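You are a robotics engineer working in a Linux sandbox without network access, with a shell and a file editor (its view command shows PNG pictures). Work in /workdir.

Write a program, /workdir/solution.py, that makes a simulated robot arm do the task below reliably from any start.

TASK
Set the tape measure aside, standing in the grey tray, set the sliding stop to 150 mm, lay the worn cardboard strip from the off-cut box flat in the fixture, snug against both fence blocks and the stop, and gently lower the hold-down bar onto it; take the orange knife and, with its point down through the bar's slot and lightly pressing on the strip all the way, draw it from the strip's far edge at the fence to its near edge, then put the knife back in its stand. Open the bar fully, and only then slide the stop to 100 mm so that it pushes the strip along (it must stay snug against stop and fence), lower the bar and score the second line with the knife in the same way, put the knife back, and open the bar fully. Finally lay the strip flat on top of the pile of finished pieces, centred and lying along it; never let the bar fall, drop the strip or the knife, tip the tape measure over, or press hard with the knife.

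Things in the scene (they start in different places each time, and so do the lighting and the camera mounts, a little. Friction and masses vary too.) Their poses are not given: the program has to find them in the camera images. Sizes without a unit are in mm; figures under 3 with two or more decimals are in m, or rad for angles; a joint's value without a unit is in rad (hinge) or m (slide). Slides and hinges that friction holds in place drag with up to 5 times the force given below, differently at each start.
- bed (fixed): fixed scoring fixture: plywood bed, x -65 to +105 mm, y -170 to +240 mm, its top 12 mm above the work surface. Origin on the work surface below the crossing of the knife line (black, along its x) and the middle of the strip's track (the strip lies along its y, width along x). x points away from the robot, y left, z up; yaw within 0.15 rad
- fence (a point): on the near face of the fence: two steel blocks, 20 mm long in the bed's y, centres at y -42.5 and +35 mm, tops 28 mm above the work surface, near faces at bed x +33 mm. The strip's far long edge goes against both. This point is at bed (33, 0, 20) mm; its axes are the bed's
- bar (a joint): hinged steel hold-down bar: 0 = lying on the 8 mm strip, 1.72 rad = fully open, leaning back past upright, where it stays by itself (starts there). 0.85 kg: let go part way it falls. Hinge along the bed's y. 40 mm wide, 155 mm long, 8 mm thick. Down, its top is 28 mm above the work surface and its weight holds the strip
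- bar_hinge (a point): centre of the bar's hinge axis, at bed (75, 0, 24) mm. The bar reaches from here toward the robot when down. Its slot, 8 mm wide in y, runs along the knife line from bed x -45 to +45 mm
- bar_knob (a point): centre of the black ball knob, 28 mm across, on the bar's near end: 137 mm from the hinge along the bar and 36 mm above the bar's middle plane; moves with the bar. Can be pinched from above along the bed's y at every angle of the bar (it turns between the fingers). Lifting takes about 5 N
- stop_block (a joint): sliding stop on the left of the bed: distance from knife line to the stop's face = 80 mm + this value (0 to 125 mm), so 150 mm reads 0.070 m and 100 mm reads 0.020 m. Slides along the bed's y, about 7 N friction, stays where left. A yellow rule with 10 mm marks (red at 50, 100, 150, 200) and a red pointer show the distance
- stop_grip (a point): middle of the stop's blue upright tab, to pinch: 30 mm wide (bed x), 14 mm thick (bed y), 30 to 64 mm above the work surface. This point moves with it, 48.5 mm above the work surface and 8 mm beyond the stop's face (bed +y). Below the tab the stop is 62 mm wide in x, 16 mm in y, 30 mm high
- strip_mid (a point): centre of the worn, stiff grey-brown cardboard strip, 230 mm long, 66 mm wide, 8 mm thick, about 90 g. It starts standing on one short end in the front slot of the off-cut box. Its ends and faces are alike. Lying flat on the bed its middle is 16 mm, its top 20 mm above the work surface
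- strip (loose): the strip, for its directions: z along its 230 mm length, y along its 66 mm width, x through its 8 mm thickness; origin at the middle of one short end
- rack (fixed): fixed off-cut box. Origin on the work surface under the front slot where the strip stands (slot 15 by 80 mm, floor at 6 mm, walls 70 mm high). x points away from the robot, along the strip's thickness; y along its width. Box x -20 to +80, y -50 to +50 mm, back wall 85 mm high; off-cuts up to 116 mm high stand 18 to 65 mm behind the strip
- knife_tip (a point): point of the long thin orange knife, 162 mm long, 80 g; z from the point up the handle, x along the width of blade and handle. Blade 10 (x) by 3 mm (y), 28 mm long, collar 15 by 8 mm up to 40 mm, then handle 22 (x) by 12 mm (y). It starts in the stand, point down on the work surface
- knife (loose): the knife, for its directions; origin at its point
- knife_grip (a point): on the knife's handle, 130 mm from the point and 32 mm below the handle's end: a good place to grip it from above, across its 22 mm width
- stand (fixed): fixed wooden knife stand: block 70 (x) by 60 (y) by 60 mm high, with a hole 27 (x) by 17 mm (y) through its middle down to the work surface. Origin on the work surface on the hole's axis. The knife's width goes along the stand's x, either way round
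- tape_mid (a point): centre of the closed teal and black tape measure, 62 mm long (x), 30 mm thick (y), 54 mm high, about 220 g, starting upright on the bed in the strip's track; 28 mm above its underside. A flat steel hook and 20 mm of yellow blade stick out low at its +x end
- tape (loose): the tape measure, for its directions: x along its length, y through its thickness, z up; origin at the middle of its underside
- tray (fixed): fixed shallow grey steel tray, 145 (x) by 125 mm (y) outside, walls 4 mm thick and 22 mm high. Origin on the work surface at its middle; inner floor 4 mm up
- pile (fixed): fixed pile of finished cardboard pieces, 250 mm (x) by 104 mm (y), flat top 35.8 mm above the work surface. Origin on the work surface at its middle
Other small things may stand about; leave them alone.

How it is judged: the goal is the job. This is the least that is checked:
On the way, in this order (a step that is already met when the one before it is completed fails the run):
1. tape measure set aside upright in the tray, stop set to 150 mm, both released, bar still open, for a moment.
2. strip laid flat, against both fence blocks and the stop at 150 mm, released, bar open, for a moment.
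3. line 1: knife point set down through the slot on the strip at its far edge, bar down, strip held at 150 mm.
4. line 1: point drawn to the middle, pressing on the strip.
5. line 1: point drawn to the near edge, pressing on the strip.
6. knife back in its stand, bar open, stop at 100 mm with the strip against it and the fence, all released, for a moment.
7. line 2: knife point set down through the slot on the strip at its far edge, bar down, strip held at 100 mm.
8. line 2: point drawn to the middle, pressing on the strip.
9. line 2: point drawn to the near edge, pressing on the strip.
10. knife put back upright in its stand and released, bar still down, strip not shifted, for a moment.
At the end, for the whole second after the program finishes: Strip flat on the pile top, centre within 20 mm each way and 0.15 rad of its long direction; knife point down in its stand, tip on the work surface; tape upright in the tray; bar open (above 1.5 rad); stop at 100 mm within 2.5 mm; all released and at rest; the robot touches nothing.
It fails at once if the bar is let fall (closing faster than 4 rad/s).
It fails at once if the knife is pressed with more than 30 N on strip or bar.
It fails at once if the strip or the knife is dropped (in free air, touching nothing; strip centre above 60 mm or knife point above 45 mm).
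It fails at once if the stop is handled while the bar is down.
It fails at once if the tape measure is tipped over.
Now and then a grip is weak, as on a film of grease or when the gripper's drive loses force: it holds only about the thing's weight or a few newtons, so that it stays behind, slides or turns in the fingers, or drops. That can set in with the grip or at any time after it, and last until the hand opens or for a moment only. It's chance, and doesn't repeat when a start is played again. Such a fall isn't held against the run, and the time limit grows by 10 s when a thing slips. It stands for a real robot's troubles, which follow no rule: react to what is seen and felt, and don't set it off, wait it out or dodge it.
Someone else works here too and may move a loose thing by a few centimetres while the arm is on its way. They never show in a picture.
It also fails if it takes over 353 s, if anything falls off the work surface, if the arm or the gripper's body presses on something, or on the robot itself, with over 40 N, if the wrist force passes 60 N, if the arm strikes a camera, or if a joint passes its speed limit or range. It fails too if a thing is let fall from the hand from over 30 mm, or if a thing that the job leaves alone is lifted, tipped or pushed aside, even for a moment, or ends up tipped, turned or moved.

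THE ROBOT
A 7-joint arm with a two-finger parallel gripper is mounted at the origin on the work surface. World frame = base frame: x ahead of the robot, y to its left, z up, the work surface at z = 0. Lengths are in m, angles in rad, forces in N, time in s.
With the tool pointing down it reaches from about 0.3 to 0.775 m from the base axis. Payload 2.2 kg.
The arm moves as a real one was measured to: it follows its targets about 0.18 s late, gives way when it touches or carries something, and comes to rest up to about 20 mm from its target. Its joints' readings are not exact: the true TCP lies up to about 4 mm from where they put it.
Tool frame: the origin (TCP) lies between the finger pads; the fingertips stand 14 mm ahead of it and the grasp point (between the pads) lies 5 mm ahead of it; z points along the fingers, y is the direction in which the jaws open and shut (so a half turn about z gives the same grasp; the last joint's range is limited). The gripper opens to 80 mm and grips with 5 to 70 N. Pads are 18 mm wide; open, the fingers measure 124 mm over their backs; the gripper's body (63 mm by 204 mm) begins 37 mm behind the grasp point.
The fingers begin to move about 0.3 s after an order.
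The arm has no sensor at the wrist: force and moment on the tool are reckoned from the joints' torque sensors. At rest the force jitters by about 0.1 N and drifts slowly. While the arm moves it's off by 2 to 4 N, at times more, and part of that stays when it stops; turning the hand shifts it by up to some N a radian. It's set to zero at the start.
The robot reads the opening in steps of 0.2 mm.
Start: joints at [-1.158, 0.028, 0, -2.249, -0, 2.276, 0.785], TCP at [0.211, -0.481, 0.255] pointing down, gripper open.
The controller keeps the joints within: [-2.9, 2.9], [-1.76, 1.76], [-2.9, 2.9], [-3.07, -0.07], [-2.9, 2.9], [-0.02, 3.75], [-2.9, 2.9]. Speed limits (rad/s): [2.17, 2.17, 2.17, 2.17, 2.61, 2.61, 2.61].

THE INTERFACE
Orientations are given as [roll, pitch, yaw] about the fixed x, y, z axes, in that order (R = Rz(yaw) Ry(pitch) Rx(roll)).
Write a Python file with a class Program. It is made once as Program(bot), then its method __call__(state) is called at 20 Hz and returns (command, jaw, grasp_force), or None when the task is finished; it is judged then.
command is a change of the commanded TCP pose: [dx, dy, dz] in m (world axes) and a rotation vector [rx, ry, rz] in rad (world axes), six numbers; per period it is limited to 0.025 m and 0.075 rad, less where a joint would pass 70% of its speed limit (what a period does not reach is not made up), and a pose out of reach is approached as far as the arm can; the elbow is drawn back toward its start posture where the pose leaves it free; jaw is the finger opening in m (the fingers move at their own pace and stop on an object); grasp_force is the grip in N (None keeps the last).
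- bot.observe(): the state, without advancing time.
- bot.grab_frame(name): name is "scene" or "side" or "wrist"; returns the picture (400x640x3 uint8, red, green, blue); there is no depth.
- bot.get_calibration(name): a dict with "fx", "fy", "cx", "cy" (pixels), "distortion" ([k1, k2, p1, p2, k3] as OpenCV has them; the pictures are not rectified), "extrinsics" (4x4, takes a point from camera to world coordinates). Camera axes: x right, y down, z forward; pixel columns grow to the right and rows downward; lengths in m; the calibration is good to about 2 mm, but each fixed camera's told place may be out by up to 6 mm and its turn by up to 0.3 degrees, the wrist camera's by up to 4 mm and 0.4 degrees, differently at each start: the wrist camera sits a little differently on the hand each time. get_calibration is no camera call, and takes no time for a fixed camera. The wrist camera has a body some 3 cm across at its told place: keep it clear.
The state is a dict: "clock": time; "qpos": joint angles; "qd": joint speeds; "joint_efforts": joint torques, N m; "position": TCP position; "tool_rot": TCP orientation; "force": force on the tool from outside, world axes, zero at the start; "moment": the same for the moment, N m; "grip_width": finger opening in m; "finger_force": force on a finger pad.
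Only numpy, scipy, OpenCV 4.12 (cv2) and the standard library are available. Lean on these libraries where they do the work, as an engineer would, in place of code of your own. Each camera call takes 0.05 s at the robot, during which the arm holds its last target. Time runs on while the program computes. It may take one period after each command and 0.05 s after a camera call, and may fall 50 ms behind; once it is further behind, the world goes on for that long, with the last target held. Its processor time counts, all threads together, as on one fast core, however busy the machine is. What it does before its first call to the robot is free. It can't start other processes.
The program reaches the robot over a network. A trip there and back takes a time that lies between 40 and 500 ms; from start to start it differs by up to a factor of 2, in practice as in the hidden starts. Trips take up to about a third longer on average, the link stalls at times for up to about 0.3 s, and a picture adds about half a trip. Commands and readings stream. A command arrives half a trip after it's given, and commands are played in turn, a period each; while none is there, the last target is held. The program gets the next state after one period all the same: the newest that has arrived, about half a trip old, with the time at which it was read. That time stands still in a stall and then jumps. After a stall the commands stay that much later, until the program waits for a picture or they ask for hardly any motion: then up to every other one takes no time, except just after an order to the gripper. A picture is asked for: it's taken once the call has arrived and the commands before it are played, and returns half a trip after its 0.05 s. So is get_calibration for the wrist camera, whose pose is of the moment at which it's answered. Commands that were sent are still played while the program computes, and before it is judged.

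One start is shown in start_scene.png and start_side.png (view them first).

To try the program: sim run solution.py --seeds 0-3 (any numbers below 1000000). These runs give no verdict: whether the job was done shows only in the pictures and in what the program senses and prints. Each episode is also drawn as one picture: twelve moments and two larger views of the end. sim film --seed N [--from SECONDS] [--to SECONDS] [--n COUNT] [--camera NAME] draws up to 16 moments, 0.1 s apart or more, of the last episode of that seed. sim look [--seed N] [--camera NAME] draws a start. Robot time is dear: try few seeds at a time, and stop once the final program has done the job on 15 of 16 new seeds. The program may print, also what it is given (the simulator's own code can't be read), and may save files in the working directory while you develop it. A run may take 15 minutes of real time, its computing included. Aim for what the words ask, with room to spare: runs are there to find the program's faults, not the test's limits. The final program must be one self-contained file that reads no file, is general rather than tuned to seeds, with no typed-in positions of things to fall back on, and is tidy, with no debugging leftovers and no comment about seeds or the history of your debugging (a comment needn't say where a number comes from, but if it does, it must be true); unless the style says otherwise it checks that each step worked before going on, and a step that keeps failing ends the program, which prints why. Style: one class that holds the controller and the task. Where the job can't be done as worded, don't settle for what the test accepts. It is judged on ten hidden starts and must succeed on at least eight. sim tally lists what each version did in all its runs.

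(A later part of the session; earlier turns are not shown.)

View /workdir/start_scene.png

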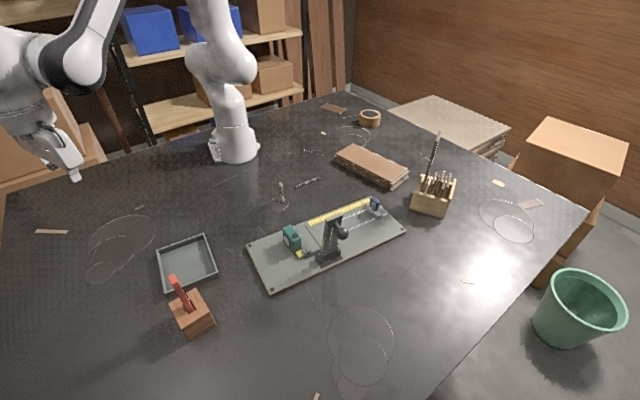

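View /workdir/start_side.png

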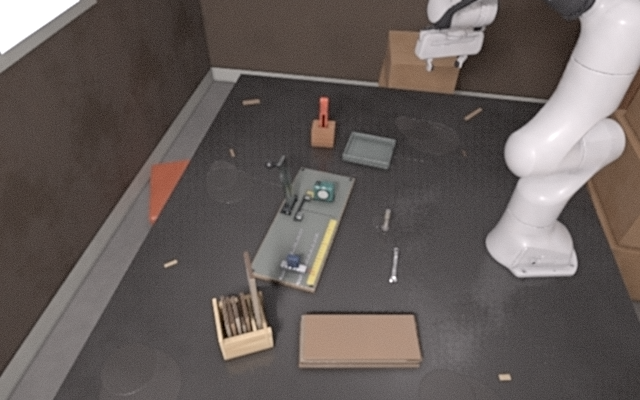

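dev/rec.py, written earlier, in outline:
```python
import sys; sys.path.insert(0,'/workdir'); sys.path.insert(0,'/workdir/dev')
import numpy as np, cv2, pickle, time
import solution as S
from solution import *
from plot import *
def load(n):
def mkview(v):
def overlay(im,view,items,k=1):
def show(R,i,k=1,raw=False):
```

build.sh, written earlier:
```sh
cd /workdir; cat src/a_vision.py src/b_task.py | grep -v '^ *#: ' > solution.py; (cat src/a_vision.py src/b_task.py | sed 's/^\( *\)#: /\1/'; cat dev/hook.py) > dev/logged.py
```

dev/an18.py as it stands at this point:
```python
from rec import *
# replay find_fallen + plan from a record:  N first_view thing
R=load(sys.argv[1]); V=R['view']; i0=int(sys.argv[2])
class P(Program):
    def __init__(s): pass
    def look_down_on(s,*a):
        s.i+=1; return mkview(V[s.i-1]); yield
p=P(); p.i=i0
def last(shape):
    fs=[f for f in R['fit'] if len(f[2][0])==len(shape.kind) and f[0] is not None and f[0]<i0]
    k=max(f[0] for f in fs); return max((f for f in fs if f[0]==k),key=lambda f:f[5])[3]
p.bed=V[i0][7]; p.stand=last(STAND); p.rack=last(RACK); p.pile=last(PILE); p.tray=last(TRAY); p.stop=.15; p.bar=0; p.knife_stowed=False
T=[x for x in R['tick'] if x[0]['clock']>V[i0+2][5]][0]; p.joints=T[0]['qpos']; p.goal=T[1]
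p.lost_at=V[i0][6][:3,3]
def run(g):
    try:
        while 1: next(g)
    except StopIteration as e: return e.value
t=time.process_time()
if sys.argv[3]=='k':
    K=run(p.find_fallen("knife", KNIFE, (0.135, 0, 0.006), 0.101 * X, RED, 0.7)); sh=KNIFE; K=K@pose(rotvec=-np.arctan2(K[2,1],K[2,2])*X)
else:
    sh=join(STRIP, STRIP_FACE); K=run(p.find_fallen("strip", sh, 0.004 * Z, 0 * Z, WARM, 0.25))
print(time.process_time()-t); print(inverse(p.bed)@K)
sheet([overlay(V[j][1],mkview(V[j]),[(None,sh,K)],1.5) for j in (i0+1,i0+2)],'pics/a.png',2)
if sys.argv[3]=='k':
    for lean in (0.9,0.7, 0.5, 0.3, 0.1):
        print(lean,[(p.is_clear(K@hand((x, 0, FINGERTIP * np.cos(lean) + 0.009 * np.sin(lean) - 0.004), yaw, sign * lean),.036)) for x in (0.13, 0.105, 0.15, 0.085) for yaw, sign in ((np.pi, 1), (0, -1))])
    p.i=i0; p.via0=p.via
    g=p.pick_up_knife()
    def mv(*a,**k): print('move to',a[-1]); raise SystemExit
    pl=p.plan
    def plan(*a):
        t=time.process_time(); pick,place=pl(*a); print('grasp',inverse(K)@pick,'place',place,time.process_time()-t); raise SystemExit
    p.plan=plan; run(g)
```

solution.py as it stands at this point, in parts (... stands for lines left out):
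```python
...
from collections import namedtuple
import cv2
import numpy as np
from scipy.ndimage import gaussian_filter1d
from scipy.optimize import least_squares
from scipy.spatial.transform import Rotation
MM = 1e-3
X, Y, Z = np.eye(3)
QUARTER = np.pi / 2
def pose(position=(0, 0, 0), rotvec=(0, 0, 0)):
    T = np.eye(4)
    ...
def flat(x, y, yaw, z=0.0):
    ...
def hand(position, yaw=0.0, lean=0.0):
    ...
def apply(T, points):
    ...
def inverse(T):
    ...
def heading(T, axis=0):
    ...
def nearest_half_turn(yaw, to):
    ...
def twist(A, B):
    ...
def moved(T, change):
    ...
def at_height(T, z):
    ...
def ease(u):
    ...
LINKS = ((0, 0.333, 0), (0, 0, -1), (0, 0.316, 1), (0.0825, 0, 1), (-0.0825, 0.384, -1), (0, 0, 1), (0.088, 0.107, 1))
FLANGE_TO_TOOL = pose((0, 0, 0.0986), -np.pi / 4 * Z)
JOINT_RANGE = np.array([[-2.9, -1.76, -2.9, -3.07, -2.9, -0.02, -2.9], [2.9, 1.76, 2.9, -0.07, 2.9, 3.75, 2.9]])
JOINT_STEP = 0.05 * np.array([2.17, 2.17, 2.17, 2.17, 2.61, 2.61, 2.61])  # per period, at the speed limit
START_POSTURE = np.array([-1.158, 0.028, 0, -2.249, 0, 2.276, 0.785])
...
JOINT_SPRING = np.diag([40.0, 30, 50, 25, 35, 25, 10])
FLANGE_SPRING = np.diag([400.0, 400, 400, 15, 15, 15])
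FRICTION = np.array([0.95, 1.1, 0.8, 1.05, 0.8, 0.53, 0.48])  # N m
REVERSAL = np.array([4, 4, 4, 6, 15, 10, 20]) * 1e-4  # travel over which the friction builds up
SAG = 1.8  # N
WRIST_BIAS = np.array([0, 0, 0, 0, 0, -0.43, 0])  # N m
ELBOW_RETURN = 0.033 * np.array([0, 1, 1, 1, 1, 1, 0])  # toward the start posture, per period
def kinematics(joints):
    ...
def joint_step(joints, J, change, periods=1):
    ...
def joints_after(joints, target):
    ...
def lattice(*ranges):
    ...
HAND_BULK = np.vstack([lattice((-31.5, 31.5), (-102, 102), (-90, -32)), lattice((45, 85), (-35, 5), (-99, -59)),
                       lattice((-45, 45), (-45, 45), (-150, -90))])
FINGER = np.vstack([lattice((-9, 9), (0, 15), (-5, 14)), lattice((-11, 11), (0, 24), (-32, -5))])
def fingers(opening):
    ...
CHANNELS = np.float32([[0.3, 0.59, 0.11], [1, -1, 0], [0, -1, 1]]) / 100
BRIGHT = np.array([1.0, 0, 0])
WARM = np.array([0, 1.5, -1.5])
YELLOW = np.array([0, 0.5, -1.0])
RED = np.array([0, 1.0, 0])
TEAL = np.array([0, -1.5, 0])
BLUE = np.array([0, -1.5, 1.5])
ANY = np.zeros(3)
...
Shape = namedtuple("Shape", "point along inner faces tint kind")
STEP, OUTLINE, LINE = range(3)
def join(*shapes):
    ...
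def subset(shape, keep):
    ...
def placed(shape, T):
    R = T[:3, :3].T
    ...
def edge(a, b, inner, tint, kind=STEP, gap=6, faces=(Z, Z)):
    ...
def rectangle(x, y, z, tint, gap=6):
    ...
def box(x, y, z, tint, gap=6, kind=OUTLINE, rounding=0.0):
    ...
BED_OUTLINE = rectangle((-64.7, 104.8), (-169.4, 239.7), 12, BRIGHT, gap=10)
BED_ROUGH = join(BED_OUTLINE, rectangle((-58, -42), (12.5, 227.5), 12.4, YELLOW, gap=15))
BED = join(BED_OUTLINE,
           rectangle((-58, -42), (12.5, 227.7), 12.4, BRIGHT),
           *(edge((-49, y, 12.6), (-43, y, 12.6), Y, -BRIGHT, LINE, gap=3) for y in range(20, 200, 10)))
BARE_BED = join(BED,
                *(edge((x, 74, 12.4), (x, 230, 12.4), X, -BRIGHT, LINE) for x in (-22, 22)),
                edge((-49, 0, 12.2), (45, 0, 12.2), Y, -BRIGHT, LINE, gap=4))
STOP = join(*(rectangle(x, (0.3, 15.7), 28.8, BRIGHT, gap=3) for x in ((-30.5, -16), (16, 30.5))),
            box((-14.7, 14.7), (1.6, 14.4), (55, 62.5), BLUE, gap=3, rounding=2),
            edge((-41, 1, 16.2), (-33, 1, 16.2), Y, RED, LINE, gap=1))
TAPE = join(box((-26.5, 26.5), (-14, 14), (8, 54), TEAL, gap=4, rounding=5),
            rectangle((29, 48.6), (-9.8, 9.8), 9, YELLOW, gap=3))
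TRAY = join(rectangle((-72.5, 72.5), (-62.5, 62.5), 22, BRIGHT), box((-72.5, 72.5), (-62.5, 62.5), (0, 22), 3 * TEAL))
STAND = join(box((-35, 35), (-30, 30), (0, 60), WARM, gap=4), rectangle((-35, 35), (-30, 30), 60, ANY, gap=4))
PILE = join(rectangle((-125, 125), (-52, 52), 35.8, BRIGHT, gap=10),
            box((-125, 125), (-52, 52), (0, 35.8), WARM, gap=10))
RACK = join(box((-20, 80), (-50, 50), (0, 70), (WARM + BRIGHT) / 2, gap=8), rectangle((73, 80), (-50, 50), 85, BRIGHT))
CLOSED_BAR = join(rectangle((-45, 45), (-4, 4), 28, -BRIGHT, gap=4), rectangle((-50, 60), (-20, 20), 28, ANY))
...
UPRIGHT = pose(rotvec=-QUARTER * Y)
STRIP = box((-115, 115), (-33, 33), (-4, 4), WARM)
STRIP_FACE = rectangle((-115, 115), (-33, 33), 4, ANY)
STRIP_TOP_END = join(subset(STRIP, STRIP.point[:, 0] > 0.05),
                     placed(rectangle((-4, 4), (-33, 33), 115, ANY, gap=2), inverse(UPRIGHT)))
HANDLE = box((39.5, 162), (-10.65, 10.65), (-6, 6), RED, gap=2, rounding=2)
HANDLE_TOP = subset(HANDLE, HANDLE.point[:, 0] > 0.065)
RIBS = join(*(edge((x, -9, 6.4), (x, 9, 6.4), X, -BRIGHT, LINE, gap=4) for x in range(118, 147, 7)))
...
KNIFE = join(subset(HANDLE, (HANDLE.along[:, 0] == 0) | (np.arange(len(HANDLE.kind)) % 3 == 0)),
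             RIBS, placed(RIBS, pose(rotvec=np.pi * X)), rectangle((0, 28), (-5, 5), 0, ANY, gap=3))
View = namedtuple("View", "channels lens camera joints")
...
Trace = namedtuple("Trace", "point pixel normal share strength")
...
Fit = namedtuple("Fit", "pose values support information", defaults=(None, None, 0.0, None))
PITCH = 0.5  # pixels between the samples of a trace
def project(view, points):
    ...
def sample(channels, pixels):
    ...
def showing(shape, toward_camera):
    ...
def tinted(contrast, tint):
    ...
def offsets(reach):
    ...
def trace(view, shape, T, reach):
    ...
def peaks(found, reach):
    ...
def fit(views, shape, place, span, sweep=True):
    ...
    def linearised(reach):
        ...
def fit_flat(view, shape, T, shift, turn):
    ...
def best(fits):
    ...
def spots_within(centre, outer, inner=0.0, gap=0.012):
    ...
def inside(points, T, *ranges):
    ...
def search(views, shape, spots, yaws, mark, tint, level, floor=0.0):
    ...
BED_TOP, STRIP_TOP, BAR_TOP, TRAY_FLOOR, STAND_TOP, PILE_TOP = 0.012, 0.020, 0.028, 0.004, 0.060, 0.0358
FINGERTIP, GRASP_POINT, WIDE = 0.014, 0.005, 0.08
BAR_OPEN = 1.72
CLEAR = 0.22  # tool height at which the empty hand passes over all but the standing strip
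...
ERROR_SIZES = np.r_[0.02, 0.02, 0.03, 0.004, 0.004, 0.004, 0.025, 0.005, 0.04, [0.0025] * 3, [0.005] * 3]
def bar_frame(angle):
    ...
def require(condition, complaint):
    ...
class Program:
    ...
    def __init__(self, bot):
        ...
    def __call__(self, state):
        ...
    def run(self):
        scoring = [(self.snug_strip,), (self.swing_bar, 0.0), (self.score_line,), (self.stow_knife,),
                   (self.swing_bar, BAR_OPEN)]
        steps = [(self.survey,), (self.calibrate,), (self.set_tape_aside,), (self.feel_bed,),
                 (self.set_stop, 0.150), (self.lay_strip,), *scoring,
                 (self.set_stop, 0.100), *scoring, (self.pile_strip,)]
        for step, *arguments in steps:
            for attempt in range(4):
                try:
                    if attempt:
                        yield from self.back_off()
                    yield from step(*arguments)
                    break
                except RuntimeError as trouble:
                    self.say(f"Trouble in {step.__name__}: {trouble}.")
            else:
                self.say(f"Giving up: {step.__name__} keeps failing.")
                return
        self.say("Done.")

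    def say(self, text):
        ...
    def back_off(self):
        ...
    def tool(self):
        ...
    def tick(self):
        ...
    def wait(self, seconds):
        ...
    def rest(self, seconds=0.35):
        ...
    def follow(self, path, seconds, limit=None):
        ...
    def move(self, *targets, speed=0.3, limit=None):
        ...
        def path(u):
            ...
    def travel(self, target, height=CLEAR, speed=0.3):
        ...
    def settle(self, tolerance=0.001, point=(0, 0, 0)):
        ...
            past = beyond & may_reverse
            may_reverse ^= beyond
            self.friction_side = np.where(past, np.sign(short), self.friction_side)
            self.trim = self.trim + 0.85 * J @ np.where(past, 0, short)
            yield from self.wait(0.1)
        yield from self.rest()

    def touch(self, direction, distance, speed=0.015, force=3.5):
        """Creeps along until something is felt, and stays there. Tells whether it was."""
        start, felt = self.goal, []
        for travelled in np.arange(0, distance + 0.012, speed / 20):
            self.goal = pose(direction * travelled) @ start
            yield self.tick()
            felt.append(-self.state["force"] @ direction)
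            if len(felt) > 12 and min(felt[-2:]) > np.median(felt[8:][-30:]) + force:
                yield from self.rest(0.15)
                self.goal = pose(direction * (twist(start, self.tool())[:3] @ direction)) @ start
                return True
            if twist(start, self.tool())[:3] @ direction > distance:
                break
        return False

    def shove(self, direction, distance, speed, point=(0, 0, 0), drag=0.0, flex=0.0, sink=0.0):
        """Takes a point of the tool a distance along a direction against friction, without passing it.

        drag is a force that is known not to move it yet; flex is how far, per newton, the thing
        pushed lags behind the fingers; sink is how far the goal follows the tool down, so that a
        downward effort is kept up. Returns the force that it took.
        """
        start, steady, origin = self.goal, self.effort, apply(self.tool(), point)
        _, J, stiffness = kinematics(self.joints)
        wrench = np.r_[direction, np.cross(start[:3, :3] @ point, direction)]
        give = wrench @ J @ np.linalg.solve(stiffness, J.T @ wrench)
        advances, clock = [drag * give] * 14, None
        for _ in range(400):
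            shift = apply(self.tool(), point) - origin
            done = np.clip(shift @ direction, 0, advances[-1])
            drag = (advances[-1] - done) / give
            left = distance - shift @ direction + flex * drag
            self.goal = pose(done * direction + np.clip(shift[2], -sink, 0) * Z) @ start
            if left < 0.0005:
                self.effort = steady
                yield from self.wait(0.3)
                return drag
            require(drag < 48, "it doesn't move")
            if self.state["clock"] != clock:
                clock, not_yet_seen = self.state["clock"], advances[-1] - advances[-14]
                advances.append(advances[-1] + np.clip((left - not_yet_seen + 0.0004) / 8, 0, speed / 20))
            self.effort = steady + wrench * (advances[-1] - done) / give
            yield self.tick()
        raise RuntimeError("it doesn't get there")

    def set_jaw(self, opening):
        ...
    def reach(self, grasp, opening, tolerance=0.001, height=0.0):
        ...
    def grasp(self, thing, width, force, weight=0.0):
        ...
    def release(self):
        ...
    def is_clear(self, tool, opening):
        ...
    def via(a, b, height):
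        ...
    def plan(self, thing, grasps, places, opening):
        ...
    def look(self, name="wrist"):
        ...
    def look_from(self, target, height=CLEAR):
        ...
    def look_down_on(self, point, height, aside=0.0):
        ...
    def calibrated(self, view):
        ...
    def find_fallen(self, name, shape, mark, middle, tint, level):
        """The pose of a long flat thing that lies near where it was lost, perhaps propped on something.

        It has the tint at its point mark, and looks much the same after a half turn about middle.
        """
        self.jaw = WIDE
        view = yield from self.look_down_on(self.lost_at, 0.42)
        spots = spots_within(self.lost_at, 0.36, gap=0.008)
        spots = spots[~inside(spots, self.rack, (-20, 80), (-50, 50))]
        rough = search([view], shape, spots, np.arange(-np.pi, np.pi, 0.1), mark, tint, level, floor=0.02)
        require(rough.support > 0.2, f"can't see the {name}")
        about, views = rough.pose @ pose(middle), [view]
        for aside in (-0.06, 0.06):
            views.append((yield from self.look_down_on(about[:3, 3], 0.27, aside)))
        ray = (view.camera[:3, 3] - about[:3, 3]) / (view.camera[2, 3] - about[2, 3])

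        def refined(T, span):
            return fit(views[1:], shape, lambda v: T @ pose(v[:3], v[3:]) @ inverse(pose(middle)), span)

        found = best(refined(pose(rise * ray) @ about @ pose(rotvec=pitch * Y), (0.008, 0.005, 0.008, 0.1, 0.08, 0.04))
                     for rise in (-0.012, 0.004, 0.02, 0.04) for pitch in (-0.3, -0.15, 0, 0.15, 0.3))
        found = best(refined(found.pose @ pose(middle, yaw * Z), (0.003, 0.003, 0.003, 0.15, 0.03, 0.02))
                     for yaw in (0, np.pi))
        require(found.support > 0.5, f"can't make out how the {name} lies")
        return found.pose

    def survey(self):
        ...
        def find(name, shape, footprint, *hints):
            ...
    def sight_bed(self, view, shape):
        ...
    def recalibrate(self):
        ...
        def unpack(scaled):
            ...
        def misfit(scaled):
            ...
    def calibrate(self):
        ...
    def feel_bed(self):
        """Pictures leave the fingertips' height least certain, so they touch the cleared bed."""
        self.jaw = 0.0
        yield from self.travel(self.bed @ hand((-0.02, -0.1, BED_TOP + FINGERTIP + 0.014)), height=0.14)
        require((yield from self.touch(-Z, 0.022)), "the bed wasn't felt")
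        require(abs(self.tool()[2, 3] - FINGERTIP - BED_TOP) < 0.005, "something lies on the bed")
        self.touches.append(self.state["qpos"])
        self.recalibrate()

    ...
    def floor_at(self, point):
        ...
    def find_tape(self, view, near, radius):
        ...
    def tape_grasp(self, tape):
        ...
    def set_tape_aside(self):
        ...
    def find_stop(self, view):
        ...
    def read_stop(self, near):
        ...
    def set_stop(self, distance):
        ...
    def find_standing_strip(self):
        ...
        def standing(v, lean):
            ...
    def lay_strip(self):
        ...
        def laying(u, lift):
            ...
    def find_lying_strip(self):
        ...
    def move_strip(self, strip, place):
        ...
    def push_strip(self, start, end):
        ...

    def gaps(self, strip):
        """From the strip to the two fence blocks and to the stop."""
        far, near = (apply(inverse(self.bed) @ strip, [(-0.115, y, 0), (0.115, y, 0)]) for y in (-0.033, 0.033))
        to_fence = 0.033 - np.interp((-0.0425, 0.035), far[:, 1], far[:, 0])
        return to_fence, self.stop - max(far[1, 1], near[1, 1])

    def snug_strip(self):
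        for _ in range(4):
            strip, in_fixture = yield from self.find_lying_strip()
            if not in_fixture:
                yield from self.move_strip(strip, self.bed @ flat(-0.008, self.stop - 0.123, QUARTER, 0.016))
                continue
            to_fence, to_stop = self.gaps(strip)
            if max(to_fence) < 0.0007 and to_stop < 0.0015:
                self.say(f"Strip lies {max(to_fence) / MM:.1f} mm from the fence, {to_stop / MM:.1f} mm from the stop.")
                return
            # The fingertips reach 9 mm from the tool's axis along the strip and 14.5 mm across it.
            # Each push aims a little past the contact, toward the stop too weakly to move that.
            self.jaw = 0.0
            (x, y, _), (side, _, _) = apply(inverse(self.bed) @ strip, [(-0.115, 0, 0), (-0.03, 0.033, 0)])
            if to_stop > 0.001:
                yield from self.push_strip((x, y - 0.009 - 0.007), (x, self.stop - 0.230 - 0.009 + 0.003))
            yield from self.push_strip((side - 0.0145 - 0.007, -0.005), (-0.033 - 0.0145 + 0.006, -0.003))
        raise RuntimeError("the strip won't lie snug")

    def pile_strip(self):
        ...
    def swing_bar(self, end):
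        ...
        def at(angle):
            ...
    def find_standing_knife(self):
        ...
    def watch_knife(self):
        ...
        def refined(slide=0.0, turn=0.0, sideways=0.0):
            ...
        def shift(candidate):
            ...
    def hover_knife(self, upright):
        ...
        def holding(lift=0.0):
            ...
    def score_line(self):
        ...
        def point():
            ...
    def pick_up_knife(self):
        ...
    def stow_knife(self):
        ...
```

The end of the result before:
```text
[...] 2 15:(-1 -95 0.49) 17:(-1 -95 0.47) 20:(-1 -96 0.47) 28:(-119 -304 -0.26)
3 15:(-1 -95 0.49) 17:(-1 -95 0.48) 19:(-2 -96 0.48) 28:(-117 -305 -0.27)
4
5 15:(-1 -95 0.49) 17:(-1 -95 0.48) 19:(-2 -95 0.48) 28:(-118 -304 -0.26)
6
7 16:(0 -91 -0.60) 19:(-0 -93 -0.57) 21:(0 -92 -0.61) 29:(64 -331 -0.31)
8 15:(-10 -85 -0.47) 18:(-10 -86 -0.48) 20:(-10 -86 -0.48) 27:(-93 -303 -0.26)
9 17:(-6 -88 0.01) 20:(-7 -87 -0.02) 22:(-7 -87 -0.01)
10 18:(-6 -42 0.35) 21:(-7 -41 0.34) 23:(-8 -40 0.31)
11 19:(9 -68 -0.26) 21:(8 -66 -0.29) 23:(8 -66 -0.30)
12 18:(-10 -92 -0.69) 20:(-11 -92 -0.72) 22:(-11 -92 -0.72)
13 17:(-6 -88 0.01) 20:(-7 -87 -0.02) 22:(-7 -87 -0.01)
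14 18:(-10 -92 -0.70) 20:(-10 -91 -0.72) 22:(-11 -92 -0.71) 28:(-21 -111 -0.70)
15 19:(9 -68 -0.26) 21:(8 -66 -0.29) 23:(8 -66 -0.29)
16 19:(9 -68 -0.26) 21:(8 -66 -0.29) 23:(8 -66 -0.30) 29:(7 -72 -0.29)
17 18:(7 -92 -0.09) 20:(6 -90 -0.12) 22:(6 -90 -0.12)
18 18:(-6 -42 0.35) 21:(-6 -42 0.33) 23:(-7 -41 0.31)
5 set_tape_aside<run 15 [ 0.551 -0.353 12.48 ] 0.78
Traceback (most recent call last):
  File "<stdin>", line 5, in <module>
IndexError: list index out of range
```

```bash
cd /workdir && python3 - <<'E'
import sys; sys.path.insert(0,'/workdir/dev')
from rec import *
ims=[]
for n in (5,7,8,9,10,11,12,13,14,15,17,18):
    R=load(n); V=R['view']; T=[f for f in R['fit'] if V[f[0]][5]<24 and len(f[2][0])==len(TAPE.kind)][-1][3]
    v=V[0]; view=mkview(v); c=project(view,T[:3,3]+.03*Z).astype(int)
    im=cv2.resize(v[1],None,fx=4,fy=4,interpolation=cv2.INTER_CUBIC)
    for p in project(view,apply(T,TAPE.point)): cv2.circle(im,tuple(np.int32((p+.5)*4)),1,(255,0,255),-1)
    ims.append(im[c[1]*4-120:c[1]*4+120,c[0]*4-150:c[0]*4+150])
sheet(ims,'pics/a.png',6)
E
```

View /workdir/pics/a.png

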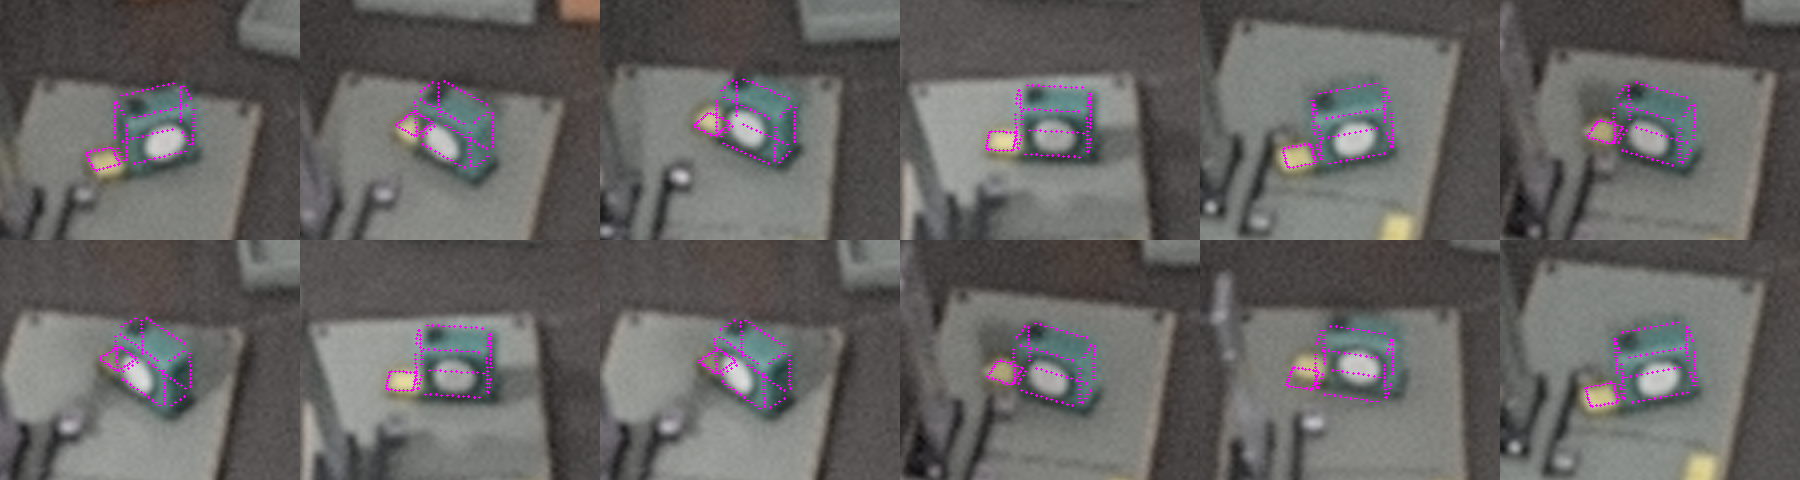

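```bash
cd /workdir && grep -n "def lay_strip" -A 28 src/b_task.py; grep -n "def stow_knife" -A 36 src/b_task.py; grep -n "range(4)" src/b_task.py
```

```text
551:    def lay_strip(self):
552-        """Takes the standing strip by its top end, sets its foot on the bed and lets it pivot flat."""
553-        if self.lost_at is not None and np.linalg.norm(self.lost_at[:2] - self.rack[:2, 3]) > 0.1:
554-            return
555-        found = yield from self.find_standing_strip()
556-        if self.lost_at is not None and found.support < 0.55:
557-            return
558-        require(found.support > 0.45, "can't make out the strip in the box")
559-        depth = 0.018  # of the strip between the pads; it pivots about the middle of that
560-        arm = 0.230 - depth / 2
561-        yield from self.reach(found.pose @ inverse(UPRIGHT) @ hand((0, 0, 0.115 - depth + FINGERTIP)), WIDE, 0.0015)
562-        yield from self.grasp("strip", 0.066, 40, weight=0.9)
563-
564-        def laying(u, lift):
565-            tilt, lean = 0.5 + u * (QUARTER - 0.52), 0.5 * (1 - ease(1.4 * u - 0.4))
566-            pivot = (-0.008, self.stop - 0.032 - 0.008 * u - arm * np.sin(tilt),
567-                     BED_TOP + lift + 0.004 * (1 + u) + arm * np.cos(tilt))
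568-            return self.bed @ hand(pivot, QUARTER, lean) @ pose((depth / 2 - FINGERTIP) * Z)
569-
570-        yield from self.move(self.goal @ pose(-0.125 * Z), speed=0.15, limit=15)
571-        yield from self.move(laying(0, 0.11), laying(0, 0.01), speed=0.25)
572-        self.grip, self.effort = 25, np.r_[-0.5 * Z, 0, 0, 0]
573-        yield from self.follow(lambda u: laying(ease(u), 0.01 * (1 - ease(5 * u))), 4.0)
574-        low = BED_TOP + FINGERTIP + 0.0015
575-        yield from self.move(self.bed @ hand((-0.006, self.stop - 0.008 - arm, low), QUARTER), speed=0.04)
576-        yield from self.settle(0.0015)
577-        yield from self.release()
578-
579-    def find_lying_strip(self):
792:    def stow_knife(self):
793-        if self.knife_stowed:
794-            return
795-        if not self.held:
796-            if np.linalg.norm(self.lost_at[:2] - self.stand[:2, 3]) < 0.05:
797-                self.knife_stowed = (yield from self.find_standing_knife()).support > 0.6
798-                if self.knife_stowed:
799-                    self.lost_at = None
800-                    return
801-            yield from self.pick_up_knife()
802-        self.effort = np.r_[0.8 * Z, 0, 0, 0]
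803-        yield from self.move(pose(0.025 * Z) @ self.goal)
804-        yield from self.hover_knife(pose((STAND_TOP + 0.008) * Z) @ self.socket)
805-        home = self.socket @ inverse(self.knife_in_hand)
806-        yield from self.move(pose(0.028 * Z) @ home, speed=0.06, limit=10)
807-        for aside in (3 * Y, -3 * Y, 3 * X, -3 * X, 6 * Y, -6 * Y, None):
808-            require((yield from self.touch(-Z, 0.045, speed=0.02)), "the knife didn't reach the bottom of its stand")
809-            if self.goal[2, 3] < home[2, 3] + 0.008:
810-                break
811-            # The handle's shoulder has landed on the rim of the hole.
812-            require(aside is not None, "the knife is stuck on its way into the stand")
813-            lifted = pose(0.008 * Z) @ self.goal
814-            yield from self.move(lifted, at_height(pose(self.stand[:3, :3] @ aside * MM) @ home, lifted[2, 3]))
815-            yield from self.settle(0.001, self.knife_in_hand[:3, 3])
816-        yield from self.release()
817-        self.lost_at = self.stand[:3, 3]
818-        yield from self.move(self.goal @ pose(-0.05 * Z))
819-        require((yield from self.find_standing_knife()).support > 0.5, "the knife isn't in its stand")
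820-        self.knife_stowed, self.lost_at = True, None
821-        self.say("Knife is back in its stand.")
58:            for attempt in range(4):
162:        for _ in range(4):
477:        for _ in range(4):
625:        for _ in range(4):
```

```bash
cd /workdir && python3 - <<'E'
p='src/b_task.py'; s=open(p).read()
old=s[s.index("\n        def laying(u, lift):"):s.index("        low = BED_TOP + FINGERTIP + 0.0015")]
new='''
        def laying(tilt, lift=0.0):
            # The hand leans with the strip at first; later the strip turns between the pads.
            lean = 0.5 * np.tanh(2 * tilt) * (1 - ease((tilt - 0.8) / 0.75))
            pivot = (-0.008, self.stop - 0.032 - 0.005 * tilt - arm * np.sin(tilt),
                     BED_TOP + lift + 0.005 * tilt + arm * np.cos(tilt))
            return self.bed @ hand(pivot, QUARTER, lean) @ pose((depth / 2 - FINGERTIP) * Z)

        yield from self.move(self.goal @ pose(-0.125 * Z), speed=0.15, limit=15)
        yield from self.move(laying(0, 0.12), laying(0, 0.016), speed=0.25)
        yield from self.touch(-Z, 0.02)
        arm += self.goal[2, 3] - laying(0)[2, 3]  # it may have slid in the fingers
        self.grip, self.effort = 25, np.r_[-0.5 * Z, 0, 0, 0]
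        yield from self.follow(lambda u: laying((QUARTER - 0.02) * ease(u)), 5.0, limit=20)
'''
s=s.replace(old,new)
s=s.replace('''        yield from self.move(pose(0.028 * Z) @ home, speed=0.06, limit=10)
        for aside in (3 * Y, -3 * Y, 3 * X, -3 * X, 6 * Y, -6 * Y, None):
            require((yield from self.touch(-Z, 0.045, speed=0.02)),''','''        for aside in (3 * Y, -3 * Y, 3 * X, -3 * X, 7 * Y, -7 * Y, None):
            require((yield from self.touch(-Z, 0.085, speed=0.02)),''')
s=s.replace("# The handle's shoulder has landed on the rim of the hole.","# It has landed on the rim of the hole, so it's lifted and tried a little to the side.")
s=s.replace("for attempt in range(4):","for attempt in range(5):")
open(p,'w').write(s)
E
sh dev/build.sh
mk(){ (cat dev/logged.py; echo "INJECT=$2; STOP_AT='$3'"; cat dev/inject.py) > dev/$1.py; }
mk injB "[(['stow_knife','hover_knife'],1.3)]" none
sim run dev/injB.py --seeds 7,8
```

```text
seed 7: ran (161.18 s, 2.13 s of it while the program computed)
  peaks (forces smoothed over 0.04 s; joint_speed as a share of its limit): {'wrist_N': 16.18, 'joint_speed': 0.61}
  printed:
    LOG /workdir/data/r20.pkl
     33 s  Tape measure stands in the tray, 3 mm from its middle.
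     51 s  Stop at 150.2 mm, moved with 12 N.
    WEAK 58.9 27.5 65.6 ['lay_strip', 'move']
    firm 64.6 26.9 65.6 ['lay_strip', 'follow']
     86 s  Strip lies -0.3 mm from the fence, -3.0 mm from the stop.
     98 s  Bar is down.
    110 s  in hand [ 0.154 -0.522 -0.252] 0.98
    112 s  in hand [-0.014 -0.037 -0.026] 0.98
    114 s  in hand [ 0.019 -0.394 -0.078] 0.98
    121 s  in hand [ 0.044  0.342 -0.041] 0.98
    121 s  Scored from 33.1 to -32.4 mm with 3 to 5 N.
    121 s  [33.078  0.604 19.883] [-32.383   0.716  19.936]
    INJECT (['stow_knife', 'hover_knife'], 1.3) 122.7
    WEAK 123.2 0.0 22.7 ['stow_knife', 'hover_knife']
    124 s  Trouble in stow_knife: the knife slipped from the fingers.
    firm 123.7 0.0 12.7 ['back_off', 'rest']
    131 s  Trouble in stow_knife: can't see the knife.
    141 s  Trouble in stow_knife: can't see the knife.
    150 s  Trouble in stow_knife: can't see the knife.
    160 s  Trouble in stow_knife: can't see the knife.
    160 s  Giving up: stow_knife keeps failing.
    survey@0 calibrate@0 set_tape_aside@16 feel_bed@32 set_stop@37 lay_strip@51 snug_strip@75 swing_bar@86 score_line@98 stow_knife@121 back_off@124 stow_knife@125 back_off@131 stow_knife@131 back_off@140 stow_knife@141 back_off@150 stow_knife@151 end@159
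    errors [ -0.278  -9.22   -0.326  -2.399  -0.85   -1.082  26.481  -2.037 -43.703   1.506  -0.622   1.984   5.083   1.362  -0.694]
seed 8: ran (177.5 s, 3.79 s of it while the program computed)
  peaks (forces smoothed over 0.04 s; joint_speed as a share of its limit): {'wrist_N': 13.06, 'joint_speed': 0.6}
  printed:
    LOG /workdir/data/r19.pkl
     32 s  Tape measure stands in the tray, 1 mm from its middle.
     52 s  Stop at 150.3 mm, moved with 13 N.
     88 s  Strip lies -0.3 mm from the fence, 0.9 mm from the stop.
    101 s  Bar is down.
    WEAK 108.0 14.2 21.8 ['score_line', 'move']
    109 s  Trouble in score_line: the knife slipped from the fingers.
    firm 108.8 0.0 6.4 ['back_off', 'rest']
    WEAK 116.1 25.3 21.8 ['score_line', 'move']
    117 s  Trouble in score_line: the knife slipped from the fingers.
    firm 116.9 0.0 1.8 ['back_off', 'rest']
    129 s  in hand [ 0.571  0.024 -0.949] 0.98
    131 s  in hand [-0.051 -0.051 -0.038] 0.98
    133 s  in hand [ 0.092 -0.209 -0.018] 0.98
    139 s  in hand [-0.072  0.224 -0.021] 0.98
    139 s  Scored from 32.0 to -32.0 mm with 6 to 10 N.
    139 s  [32.004  0.45  20.334] [-31.977   0.507  20.079]
    INJECT (['stow_knife', 'hover_knife'], 1.3) 141.1
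    WEAK 141.5 30.7 21.8 ['stow_knife', 'hover_knife']
    142 s  Trouble in stow_knife: the knife slipped from the fingers.
    firm 142.1 0.0 15.9 ['back_off', 'rest']
    152 s  Trouble in stow_knife: it lies where the hand can't take it.
    160 s  Trouble in stow_knife: it lies where the hand can't take it.
    168 s  Trouble in stow_knife: it lies where the hand can't take it.
    176 s  Trouble in stow_knife: it lies where the hand can't take it.
    176 s  Giving up: stow_knife keeps failing.
    survey@0 calibrate@0 set_tape_aside@16 feel_bed@32 set_stop@36 lay_strip@52 snug_strip@73 swing_bar@88 score_line@101 back_off@109 score_line@110 back_off@117 score_line@118 stow_knife@139 back_off@142 stow_knife@143 back_off@152 stow_knife@153 back_off@160 stow_knife@161 back_off@168 stow_knife@169 end@176
    errors [  4.587   2.46    6.097  -2.344   4.017  -1.677  26.369  -0.819 -52.691   1.931  -1.796   1.282   1.759  -0.536  -1.649]
seed 7 drawn, picture: /workdir/pics/film_39_7.png
seed 8 drawn, picture: /workdir/pics/film_39_8.png
2 run
```

```bash
cd /workdir && python3 dev/rec.py 20 l | tail -14; python3 dev/rec.py 19 l | tail -14; python3 - <<'E'
import sys; sys.path.insert(0,'/workdir/dev')
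from rec import *
A=load(20); B=load(19)
ia=[v[0] for v in A['view'] if 'find_lying' in v[8]]; ja=[v[0] for v in A['view'] if 'find_fallen' in v[8]]; jb=[v[0] for v in B['view'] if 'find_fallen' in v[8]]
sheet([show(A,i) for i in ia[:2]+ja[:1]]+[show(B,i) for i in jb[:3]],'pics/a.png',3)
motion(A,56,76)
E
```

View /workdir/pics/a.png

View /workdir/pics/b.png

```text
15 85.8 look_from<find_lying_strip
16 101.9 find_standing_knife<score_line
17 109.6 watch_knife<hover_knife
18 112.1 watch_knife<hover_knife
19 114.5 watch_knife<score_line
20 120.9 watch_knife<score_line
21 126.4 find_standing_knife<stow_knife
22 130.9 look_down_on<find_fallen
23 135.9 find_standing_knife<stow_knife
24 140.7 look_down_on<find_fallen
25 145.7 find_standing_knife<stow_knife
26 150.3 look_down_on<find_fallen
27 155.3 find_standing_knife<stow_knife
28 159.8 look_down_on<find_fallen
23 133.0 watch_knife<score_line
24 139.2 watch_knife<score_line
25 147.3 look_down_on<find_fallen
26 150.1 look_down_on<find_fallen
27 151.9 look_down_on<find_fallen
28 155.4 look_down_on<find_fallen
29 157.9 look_down_on<find_fallen
30 159.8 look_down_on<find_fallen
31 163.3 look_down_on<find_fallen
32 165.9 look_down_on<find_fallen
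33 167.8 look_down_on<find_fallen
34 171.3 look_down_on<find_fallen
35 173.9 look_down_on<find_fallen
36 175.8 look_down_on<find_fallen
```

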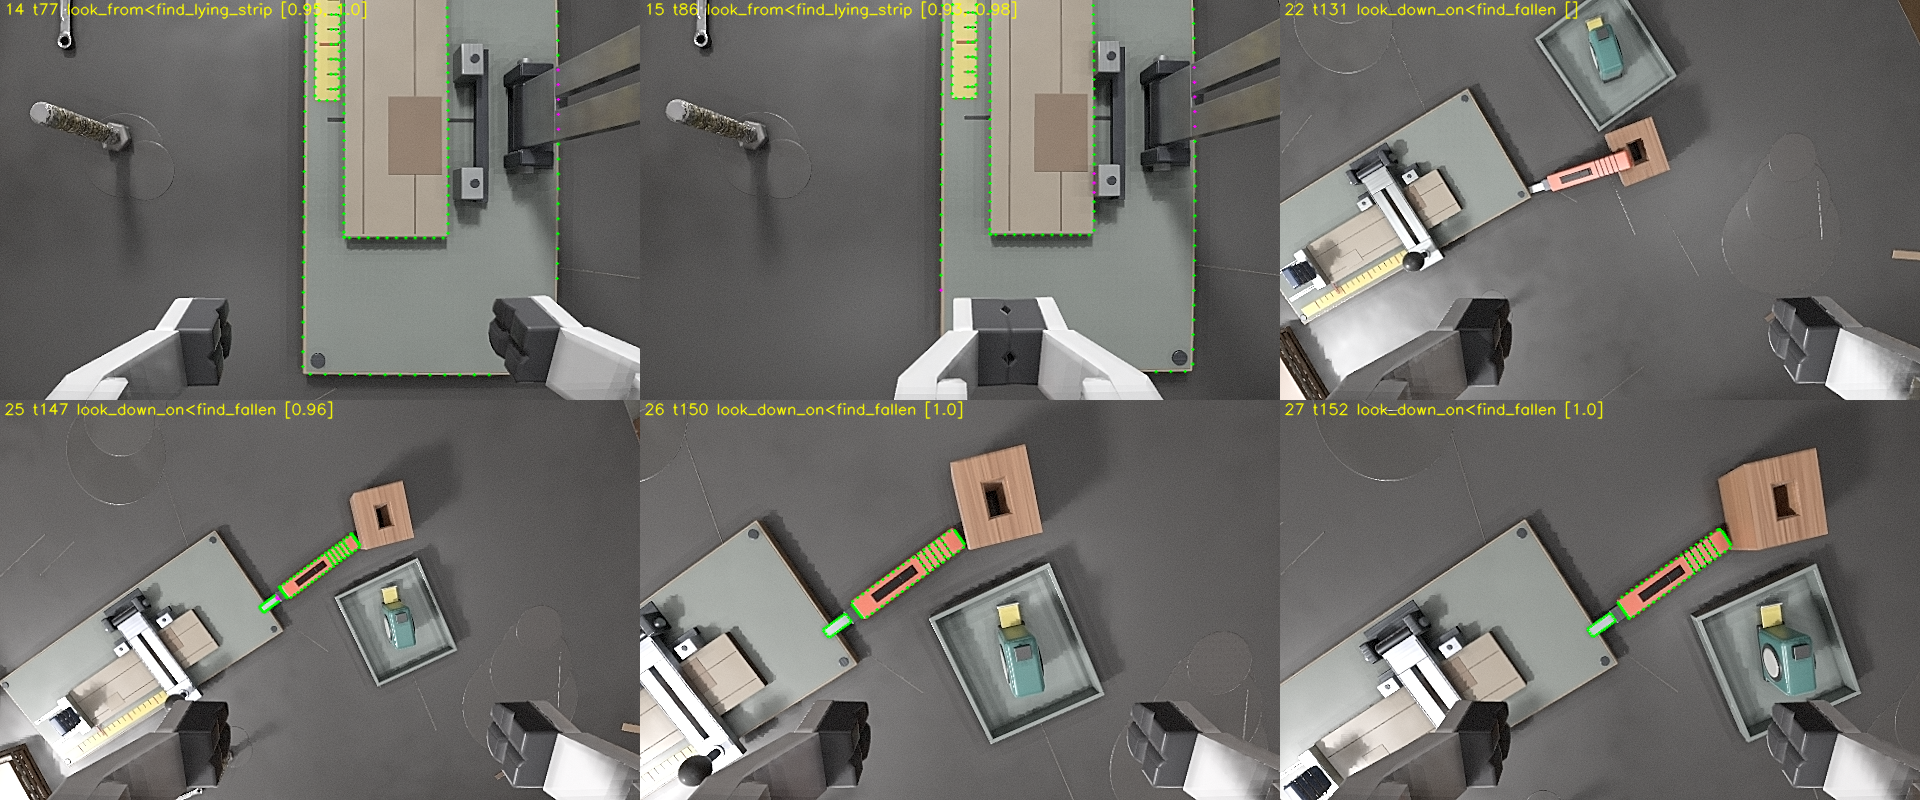

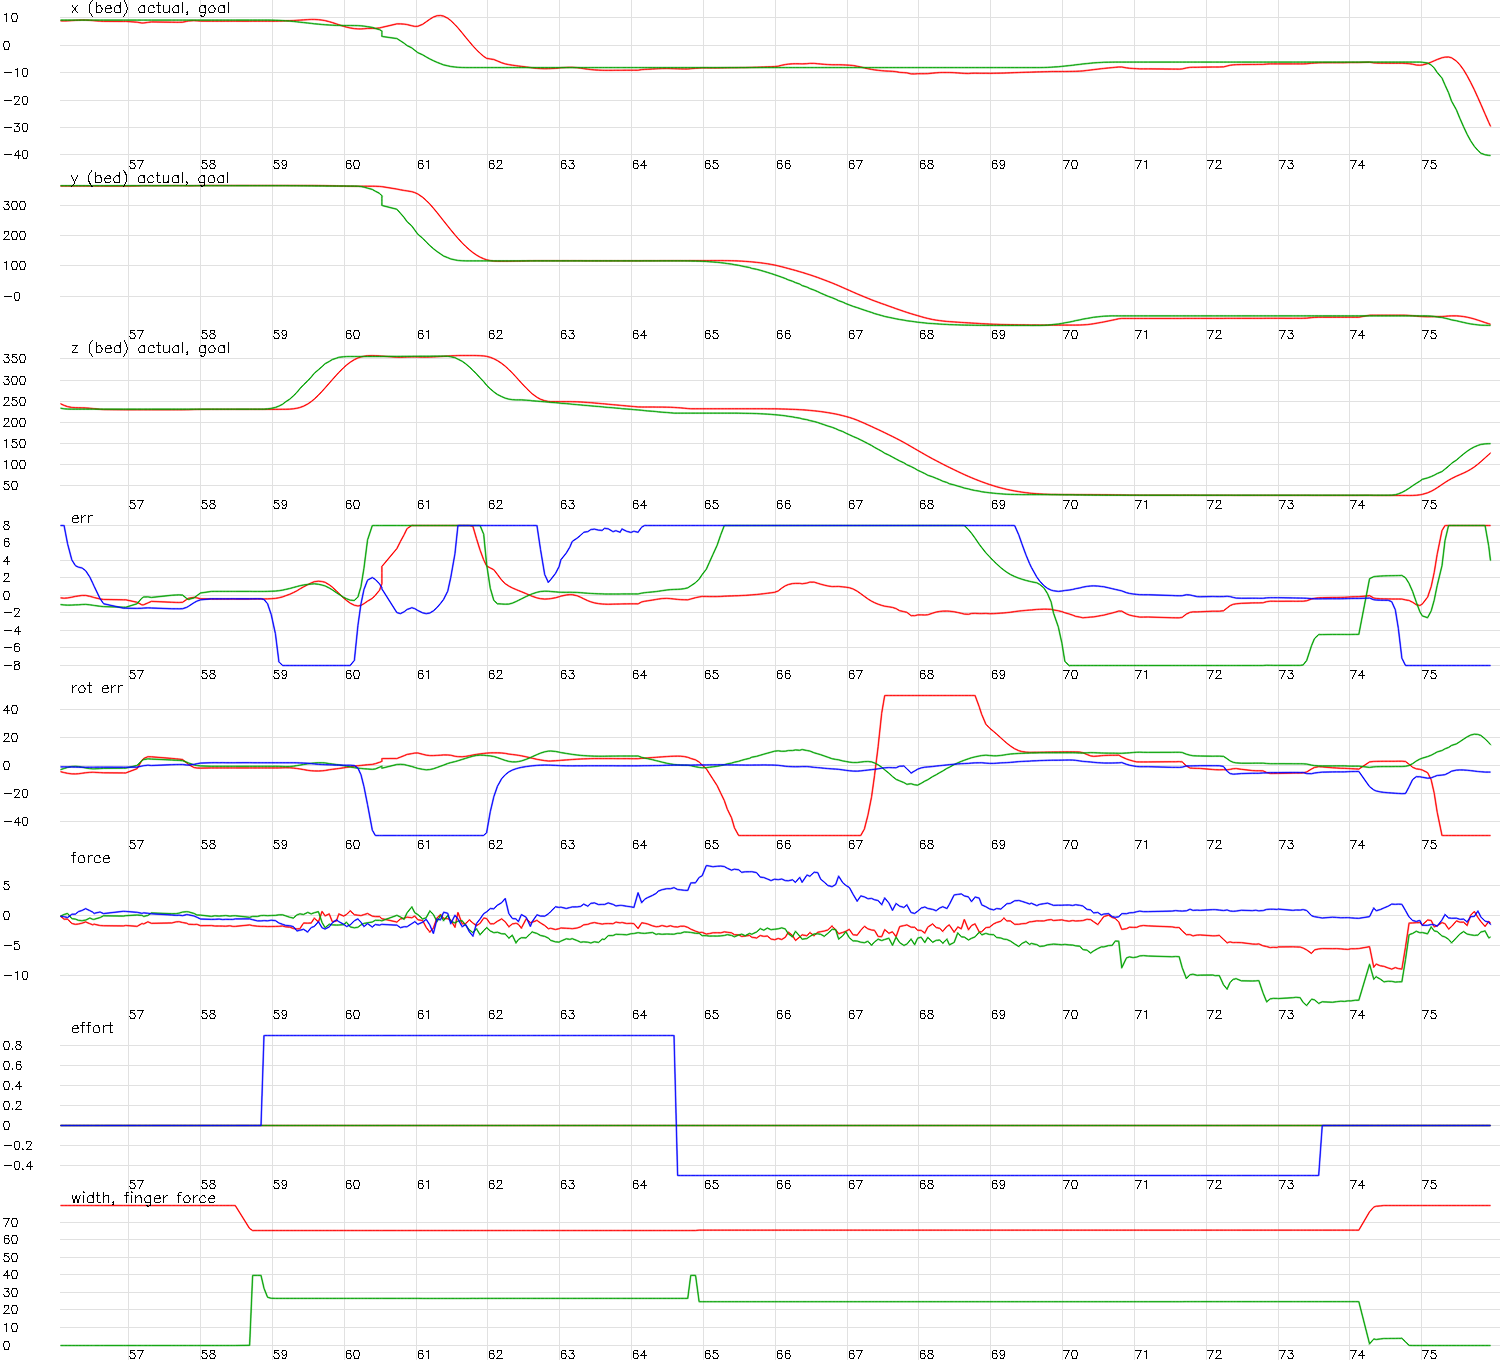

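```bash
cd /workdir && python3 - <<'E'
p='src/b_task.py'; s=open(p).read()
old=s[s.index("        start, felt = self.goal, []\n"):s.index("    def shove(")]
new='''        start, pushes, felt = self.goal, [], False
        for travelled in np.arange(0, distance + 0.015, speed / 20):
            self.goal = pose(direction * travelled) @ start
            yield self.tick()
            pushes.append(-self.state["force"] @ direction)
            felt = len(pushes) > 12 and min(pushes[-2:]) > np.median(pushes[8:][-30:]) + force
            if felt or twist(start, self.tool())[:3] @ direction > distance:
                break
        yield from self.rest(0.15)
        self.goal = pose(direction * (twist(start, self.tool())[:3] @ direction)) @ start
        return felt

'''
s=s.replace(old,new)
s=s.replace("def touch(self, direction, distance, speed=0.015, force=3.5):","def touch(self, direction, distance, speed=0.015, force=3.5):")
s=s.replace("yield from self.touch(-Z, 0.02)\n","yield from self.touch(-Z, 0.022)\n")
s=s.replace('''        scoring = [(self.snug_strip,), (self.swing_bar, 0.0), (self.score_line,), (self.stow_knife,),
                   (self.swing_bar, BAR_OPEN)]
        steps = [(self.survey,), (self.calibrate,), (self.set_tape_aside,), (self.feel_bed,),
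                 (self.set_stop, 0.150), (self.lay_strip,), *scoring,
                 (self.set_stop, 0.100), *scoring, (self.pile_strip,)]
''','''        scoring = [(self.swing_bar, 0.0), (self.score_line,), (self.stow_knife,), (self.swing_bar, BAR_OPEN)]
        steps = [(self.survey,), (self.calibrate,), (self.set_tape_aside,), (self.feel_bed,),
                 (self.set_stop, 0.150), (self.lay_strip,), (self.snug_strip, 0.150), *scoring,
                 (self.set_stop, 0.100), (self.snug_strip, 0.100), *scoring, (self.pile_strip,)]
''')
s=s.replace("    def snug_strip(self):\n","    def snug_strip(self, distance):\n")
s=s.replace('''            to_fence, to_stop = self.gaps(strip)
''','''            to_fence, to_stop = self.gaps(strip)
            if to_stop < -0.001:  # the strip has pushed the stop back
                yield from self.set_stop(distance)
                continue
''')
s=s.replace("0.101 * X, RED, 0.7)","0.101 * X, RED, 0.4)")
s=s.replace("for rise in (-0.012, 0.004, 0.02, 0.04) for pitch in (-0.3, -0.15, 0, 0.15, 0.3))","for rise in (-0.012, 0.004, 0.02, 0.04) for pitch in np.arange(-0.45, 0.5, 0.15))")
open(p,'w').write(s)
E
sh dev/build.sh; sed -i 's/RED, 0.7/RED, 0.4/' dev/an18.py
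python3 - <<'E'
import sys; sys.argv=['x','19','25','s0']; sys.path.insert(0,'dev')
exec(open('dev/an18.py').read().split("t=time.process_time()\nif")[0])
t=time.process_time()
K=run(p.find_fallen("knife", KNIFE, (0.135, 0, 0.006), 0.101 * X, RED, 0.4)); K=K@pose(rotvec=-np.arctan2(K[2,1],K[2,2])*X); print(K,time.process_time()-t)
print('tray in knife',(inverse(K)@p.tray)[:3,3],'stand',(inverse(K)@p.stand)[:3,3])
for lean in (0.9,0.7, 0.5, 0.3, 0.1,-.1,-.3,-.5):
    print(lean,[int(p.is_clear(K@hand((x, 0, FINGERTIP * np.cos(lean) + 0.009 * abs(np.sin(lean)) - 0.004), yaw, sign * lean),.036)) for x in (0.15,0.13, 0.105, 0.085,.06) for yaw, sign in ((np.pi, 1), (0, -1))])
R=load(20); V=R['view']; view=mkview(V[22]); t=time.process_time()
f=search([view],KNIFE,spots_within(V[22][6][:3,3],.36,gap=.008),np.arange(-np.pi,np.pi,.1),(0.135,0,.006),RED,.4,floor=.02); print(f.support,f.pose,time.process_time()-t)
sheet([overlay(V[22][1],view,[(None,KNIFE,f.pose)],2)],'pics/a.png',1)
E
```

View /workdir/pics/a.png

```text
[[ 0.143  0.99   0.009  0.517]
 [-0.988  0.143 -0.061 -0.174]
 [-0.061 -0.     0.998  0.015]
 [ 0.     0.     0.     1.   ]] 2.16027582
tray in knife [ 0.142 -0.126 -0.007] stand [ 0.203  0.007 -0.003]
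0.9 [0, 0, 0, 0, 0, 0, 0, 0, 0, 0]
0.7 [0, 0, 0, 0, 0, 0, 0, 0, 0, 0]
0.5 [0, 0, 0, 0, 0, 0, 0, 0, 0, 0]
0.3 [0, 0, 0, 0, 0, 0, 0, 0, 1, 1]
0.1 [0, 0, 0, 0, 0, 0, 0, 0, 1, 1]
-0.1 [0, 0, 0, 0, 0, 0, 0, 0, 1, 1]
-0.3 [0, 0, 0, 0, 0, 0, 1, 1, 1, 1]
-0.5 [0, 0, 0, 0, 0, 0, 1, 1, 1, 1]
0.7502871589574707 [[-0.258  0.966  0.     0.47 ]
 [-0.966 -0.258  0.    -0.171]
 [ 0.     0.     1.     0.02 ]
 [ 0.     0.     0.     1.   ]] 0.08740519699999982
```

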